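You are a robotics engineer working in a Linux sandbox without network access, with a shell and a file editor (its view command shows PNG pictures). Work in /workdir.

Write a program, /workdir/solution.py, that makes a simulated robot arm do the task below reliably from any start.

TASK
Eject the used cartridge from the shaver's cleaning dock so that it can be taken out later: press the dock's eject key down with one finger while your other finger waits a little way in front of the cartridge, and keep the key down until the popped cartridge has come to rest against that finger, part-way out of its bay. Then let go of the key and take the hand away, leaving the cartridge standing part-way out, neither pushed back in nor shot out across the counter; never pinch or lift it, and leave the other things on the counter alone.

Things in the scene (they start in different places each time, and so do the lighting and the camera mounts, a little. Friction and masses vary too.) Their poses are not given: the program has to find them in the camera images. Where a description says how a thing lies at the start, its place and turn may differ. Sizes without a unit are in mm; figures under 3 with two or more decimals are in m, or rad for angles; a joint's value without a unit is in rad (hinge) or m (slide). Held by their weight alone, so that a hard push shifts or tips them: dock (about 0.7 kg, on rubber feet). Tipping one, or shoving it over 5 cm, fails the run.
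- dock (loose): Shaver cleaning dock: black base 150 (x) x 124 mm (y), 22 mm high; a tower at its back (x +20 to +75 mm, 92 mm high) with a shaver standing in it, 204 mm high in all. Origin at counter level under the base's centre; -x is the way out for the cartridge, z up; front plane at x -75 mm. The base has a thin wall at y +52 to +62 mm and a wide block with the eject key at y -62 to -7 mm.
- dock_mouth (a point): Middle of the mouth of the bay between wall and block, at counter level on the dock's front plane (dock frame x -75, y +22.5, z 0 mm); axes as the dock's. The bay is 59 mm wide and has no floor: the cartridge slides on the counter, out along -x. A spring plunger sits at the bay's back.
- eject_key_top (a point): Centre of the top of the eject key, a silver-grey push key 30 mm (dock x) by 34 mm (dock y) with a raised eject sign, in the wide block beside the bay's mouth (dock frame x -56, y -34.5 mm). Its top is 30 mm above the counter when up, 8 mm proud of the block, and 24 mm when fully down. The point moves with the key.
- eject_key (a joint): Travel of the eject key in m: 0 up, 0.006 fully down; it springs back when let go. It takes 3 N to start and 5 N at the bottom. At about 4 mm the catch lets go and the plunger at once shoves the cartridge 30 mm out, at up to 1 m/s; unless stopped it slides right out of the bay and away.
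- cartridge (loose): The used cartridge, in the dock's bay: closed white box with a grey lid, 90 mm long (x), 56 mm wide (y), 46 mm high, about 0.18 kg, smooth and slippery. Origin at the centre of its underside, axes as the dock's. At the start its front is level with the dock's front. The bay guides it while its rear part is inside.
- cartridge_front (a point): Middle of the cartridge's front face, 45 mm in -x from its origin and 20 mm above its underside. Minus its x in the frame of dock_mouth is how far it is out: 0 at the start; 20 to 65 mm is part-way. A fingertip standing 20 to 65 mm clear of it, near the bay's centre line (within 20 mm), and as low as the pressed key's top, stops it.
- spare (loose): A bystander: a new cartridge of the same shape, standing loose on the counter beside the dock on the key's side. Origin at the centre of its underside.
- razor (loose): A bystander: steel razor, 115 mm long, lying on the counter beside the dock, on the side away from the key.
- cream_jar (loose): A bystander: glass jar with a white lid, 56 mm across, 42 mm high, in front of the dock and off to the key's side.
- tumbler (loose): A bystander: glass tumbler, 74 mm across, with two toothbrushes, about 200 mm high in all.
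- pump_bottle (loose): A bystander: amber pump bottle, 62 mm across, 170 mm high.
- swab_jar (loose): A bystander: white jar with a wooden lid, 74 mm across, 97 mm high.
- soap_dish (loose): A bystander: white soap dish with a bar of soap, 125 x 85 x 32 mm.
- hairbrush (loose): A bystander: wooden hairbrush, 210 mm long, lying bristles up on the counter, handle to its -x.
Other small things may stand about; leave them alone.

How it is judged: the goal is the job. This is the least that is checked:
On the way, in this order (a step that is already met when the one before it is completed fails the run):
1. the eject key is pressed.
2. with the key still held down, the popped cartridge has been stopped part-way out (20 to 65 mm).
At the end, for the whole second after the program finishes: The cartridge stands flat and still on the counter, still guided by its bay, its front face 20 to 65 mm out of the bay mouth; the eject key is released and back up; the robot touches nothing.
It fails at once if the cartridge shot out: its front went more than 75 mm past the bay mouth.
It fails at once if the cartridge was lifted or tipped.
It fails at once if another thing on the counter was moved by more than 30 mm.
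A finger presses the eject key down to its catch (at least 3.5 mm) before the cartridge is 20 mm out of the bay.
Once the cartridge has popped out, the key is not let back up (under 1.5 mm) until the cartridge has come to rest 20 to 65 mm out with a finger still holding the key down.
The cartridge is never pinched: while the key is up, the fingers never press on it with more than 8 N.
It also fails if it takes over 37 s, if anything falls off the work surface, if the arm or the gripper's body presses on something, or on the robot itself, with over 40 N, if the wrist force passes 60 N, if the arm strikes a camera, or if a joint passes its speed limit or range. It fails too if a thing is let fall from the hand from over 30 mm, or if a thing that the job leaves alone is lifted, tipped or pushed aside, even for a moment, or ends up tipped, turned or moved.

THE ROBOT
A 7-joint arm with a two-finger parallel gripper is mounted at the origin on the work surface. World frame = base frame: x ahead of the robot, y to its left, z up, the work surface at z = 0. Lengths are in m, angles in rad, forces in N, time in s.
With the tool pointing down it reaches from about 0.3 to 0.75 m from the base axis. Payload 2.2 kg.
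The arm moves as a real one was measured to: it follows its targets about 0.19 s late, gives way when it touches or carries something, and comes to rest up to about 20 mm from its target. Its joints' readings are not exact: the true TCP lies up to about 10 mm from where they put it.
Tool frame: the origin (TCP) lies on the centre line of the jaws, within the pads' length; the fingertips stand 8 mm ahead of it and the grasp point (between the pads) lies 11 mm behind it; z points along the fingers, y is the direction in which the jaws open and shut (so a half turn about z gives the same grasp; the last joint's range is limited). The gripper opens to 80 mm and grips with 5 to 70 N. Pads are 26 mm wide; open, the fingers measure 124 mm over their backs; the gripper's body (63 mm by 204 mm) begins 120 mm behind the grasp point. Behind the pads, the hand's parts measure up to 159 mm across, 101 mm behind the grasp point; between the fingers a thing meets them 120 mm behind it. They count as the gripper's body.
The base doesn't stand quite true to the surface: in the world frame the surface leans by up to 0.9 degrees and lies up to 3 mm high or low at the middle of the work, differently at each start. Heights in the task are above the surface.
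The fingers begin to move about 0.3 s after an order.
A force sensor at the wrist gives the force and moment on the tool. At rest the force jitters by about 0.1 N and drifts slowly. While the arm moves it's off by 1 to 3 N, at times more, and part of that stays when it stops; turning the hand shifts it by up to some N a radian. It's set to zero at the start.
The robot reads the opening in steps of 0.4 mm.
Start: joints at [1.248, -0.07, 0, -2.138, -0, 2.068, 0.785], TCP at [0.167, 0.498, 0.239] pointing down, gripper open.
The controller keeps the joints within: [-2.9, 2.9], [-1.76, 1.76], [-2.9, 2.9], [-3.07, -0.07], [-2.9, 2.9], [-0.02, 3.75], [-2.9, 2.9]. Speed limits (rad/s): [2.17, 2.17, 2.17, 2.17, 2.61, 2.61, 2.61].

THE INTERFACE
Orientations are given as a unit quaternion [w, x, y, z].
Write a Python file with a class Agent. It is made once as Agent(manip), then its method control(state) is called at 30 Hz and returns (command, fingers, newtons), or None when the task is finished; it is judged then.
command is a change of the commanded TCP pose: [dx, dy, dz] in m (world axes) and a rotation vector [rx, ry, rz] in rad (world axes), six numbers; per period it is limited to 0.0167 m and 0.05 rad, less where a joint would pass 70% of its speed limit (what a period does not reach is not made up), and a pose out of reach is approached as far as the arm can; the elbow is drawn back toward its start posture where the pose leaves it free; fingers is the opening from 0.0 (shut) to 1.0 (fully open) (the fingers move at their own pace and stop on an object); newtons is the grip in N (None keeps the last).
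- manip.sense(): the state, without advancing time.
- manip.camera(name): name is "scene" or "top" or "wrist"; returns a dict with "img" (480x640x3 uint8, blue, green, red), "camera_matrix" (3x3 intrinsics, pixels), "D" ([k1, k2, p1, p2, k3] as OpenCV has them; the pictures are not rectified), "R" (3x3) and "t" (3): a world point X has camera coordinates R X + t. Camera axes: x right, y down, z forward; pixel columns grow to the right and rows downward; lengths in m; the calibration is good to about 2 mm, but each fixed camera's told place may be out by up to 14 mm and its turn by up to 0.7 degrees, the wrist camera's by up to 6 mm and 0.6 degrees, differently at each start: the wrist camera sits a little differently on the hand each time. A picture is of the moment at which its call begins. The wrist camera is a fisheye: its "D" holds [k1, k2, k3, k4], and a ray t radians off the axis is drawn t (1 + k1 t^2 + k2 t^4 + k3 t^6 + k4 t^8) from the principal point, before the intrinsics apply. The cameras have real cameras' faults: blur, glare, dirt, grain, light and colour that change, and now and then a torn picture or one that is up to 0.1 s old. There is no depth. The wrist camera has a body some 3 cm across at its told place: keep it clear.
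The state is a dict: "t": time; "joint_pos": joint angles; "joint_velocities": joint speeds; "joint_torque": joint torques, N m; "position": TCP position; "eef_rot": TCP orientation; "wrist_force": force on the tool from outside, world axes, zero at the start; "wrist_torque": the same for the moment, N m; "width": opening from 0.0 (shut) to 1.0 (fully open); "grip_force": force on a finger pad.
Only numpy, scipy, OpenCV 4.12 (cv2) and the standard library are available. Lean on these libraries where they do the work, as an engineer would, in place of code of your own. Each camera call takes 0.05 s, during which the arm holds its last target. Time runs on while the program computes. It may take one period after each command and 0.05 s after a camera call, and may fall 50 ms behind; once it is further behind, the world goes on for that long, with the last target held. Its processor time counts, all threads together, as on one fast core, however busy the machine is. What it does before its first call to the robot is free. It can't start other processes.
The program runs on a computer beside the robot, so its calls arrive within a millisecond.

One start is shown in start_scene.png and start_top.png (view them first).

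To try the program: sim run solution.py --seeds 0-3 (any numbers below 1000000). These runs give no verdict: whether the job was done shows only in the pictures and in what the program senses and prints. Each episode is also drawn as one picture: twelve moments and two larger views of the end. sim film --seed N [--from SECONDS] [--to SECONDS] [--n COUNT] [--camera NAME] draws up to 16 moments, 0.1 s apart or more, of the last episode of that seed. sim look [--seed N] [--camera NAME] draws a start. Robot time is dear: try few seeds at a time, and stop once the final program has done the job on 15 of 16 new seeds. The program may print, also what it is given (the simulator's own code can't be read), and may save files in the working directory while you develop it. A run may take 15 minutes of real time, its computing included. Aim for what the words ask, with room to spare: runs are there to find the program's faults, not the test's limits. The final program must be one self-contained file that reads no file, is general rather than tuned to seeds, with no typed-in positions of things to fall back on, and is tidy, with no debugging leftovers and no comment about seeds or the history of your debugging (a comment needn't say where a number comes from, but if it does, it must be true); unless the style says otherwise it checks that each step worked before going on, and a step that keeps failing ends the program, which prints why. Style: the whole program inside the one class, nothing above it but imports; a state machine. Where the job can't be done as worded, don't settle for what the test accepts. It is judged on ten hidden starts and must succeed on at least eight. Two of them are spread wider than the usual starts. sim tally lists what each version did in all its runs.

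View /workdir/start_scene.png

View /workdir/start_top.png

```bash
cd /workdir; ls -la; sim --help; sim run --help; sim look --help; sim film --help; nproc; python3 -V
```

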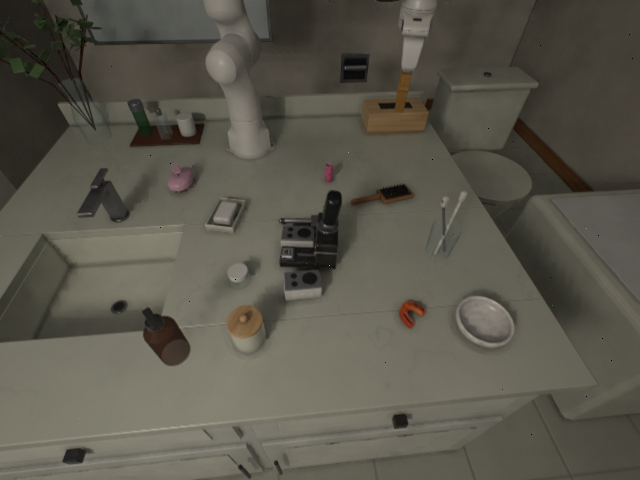

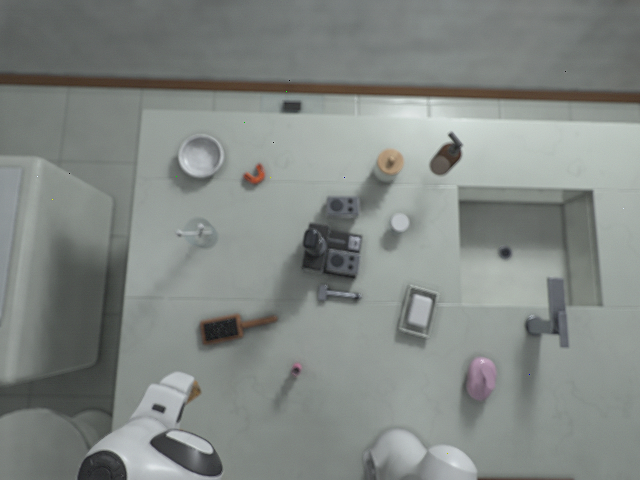

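```text
total 724
drwxr-xr-x  3 agent agent   4096 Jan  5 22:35 .
drwxr-xr-x 23 root  root    4096 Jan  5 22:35 ..
drwxr-xr-x  2 agent agent   4096 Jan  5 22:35 pics
-rw-r--r--  1 agent agent 325456 Jan  1  1970 start_scene.png
-rw-r--r--  1 agent agent 400330 Jan  1  1970 start_top.png
usage: sim [-h] {run,look,film,tally} ...

positional arguments:
  {run,look,film,tally}

options:
  -h, --help            show this help message and exit
usage: sim run [-h] [--seeds SEEDS] [--film] program

positional arguments:
  program

options:
  -h, --help     show this help message and exit
  --seeds SEEDS
  --film
usage: sim look [-h] [--seed SEED] [--camera CAMERA]

options:
  -h, --help       show this help message and exit
  --seed SEED
  --camera CAMERA
usage: sim film [-h] [--seed SEED] [--from START] [--to STOP] [--n N]
                [--camera CAMERA]

options:
  -h, --help       show this help message and exit
  --seed SEED
  --from START
  --to STOP
  --n N
  --camera CAMERA
4
Python 3.13.15
```

```bash
cd /workdir; for s in 1 2 3 4 5 6; do sim look --seed $s --camera top; done; sim look --seed 1 --camera wrist; ls pics; sim tally
```

```text
picture: /workdir/pics/look_1.png
picture: /workdir/pics/look_2.png
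picture: /workdir/pics/look_3.png
picture: /workdir/pics/look_4.png
picture: /workdir/pics/look_5.png
picture: /workdir/pics/look_6.png
picture: /workdir/pics/look_7.png
look_1.png
look_2.png
look_3.png
look_4.png
look_5.png
look_6.png
look_7.png
no runs yet
```

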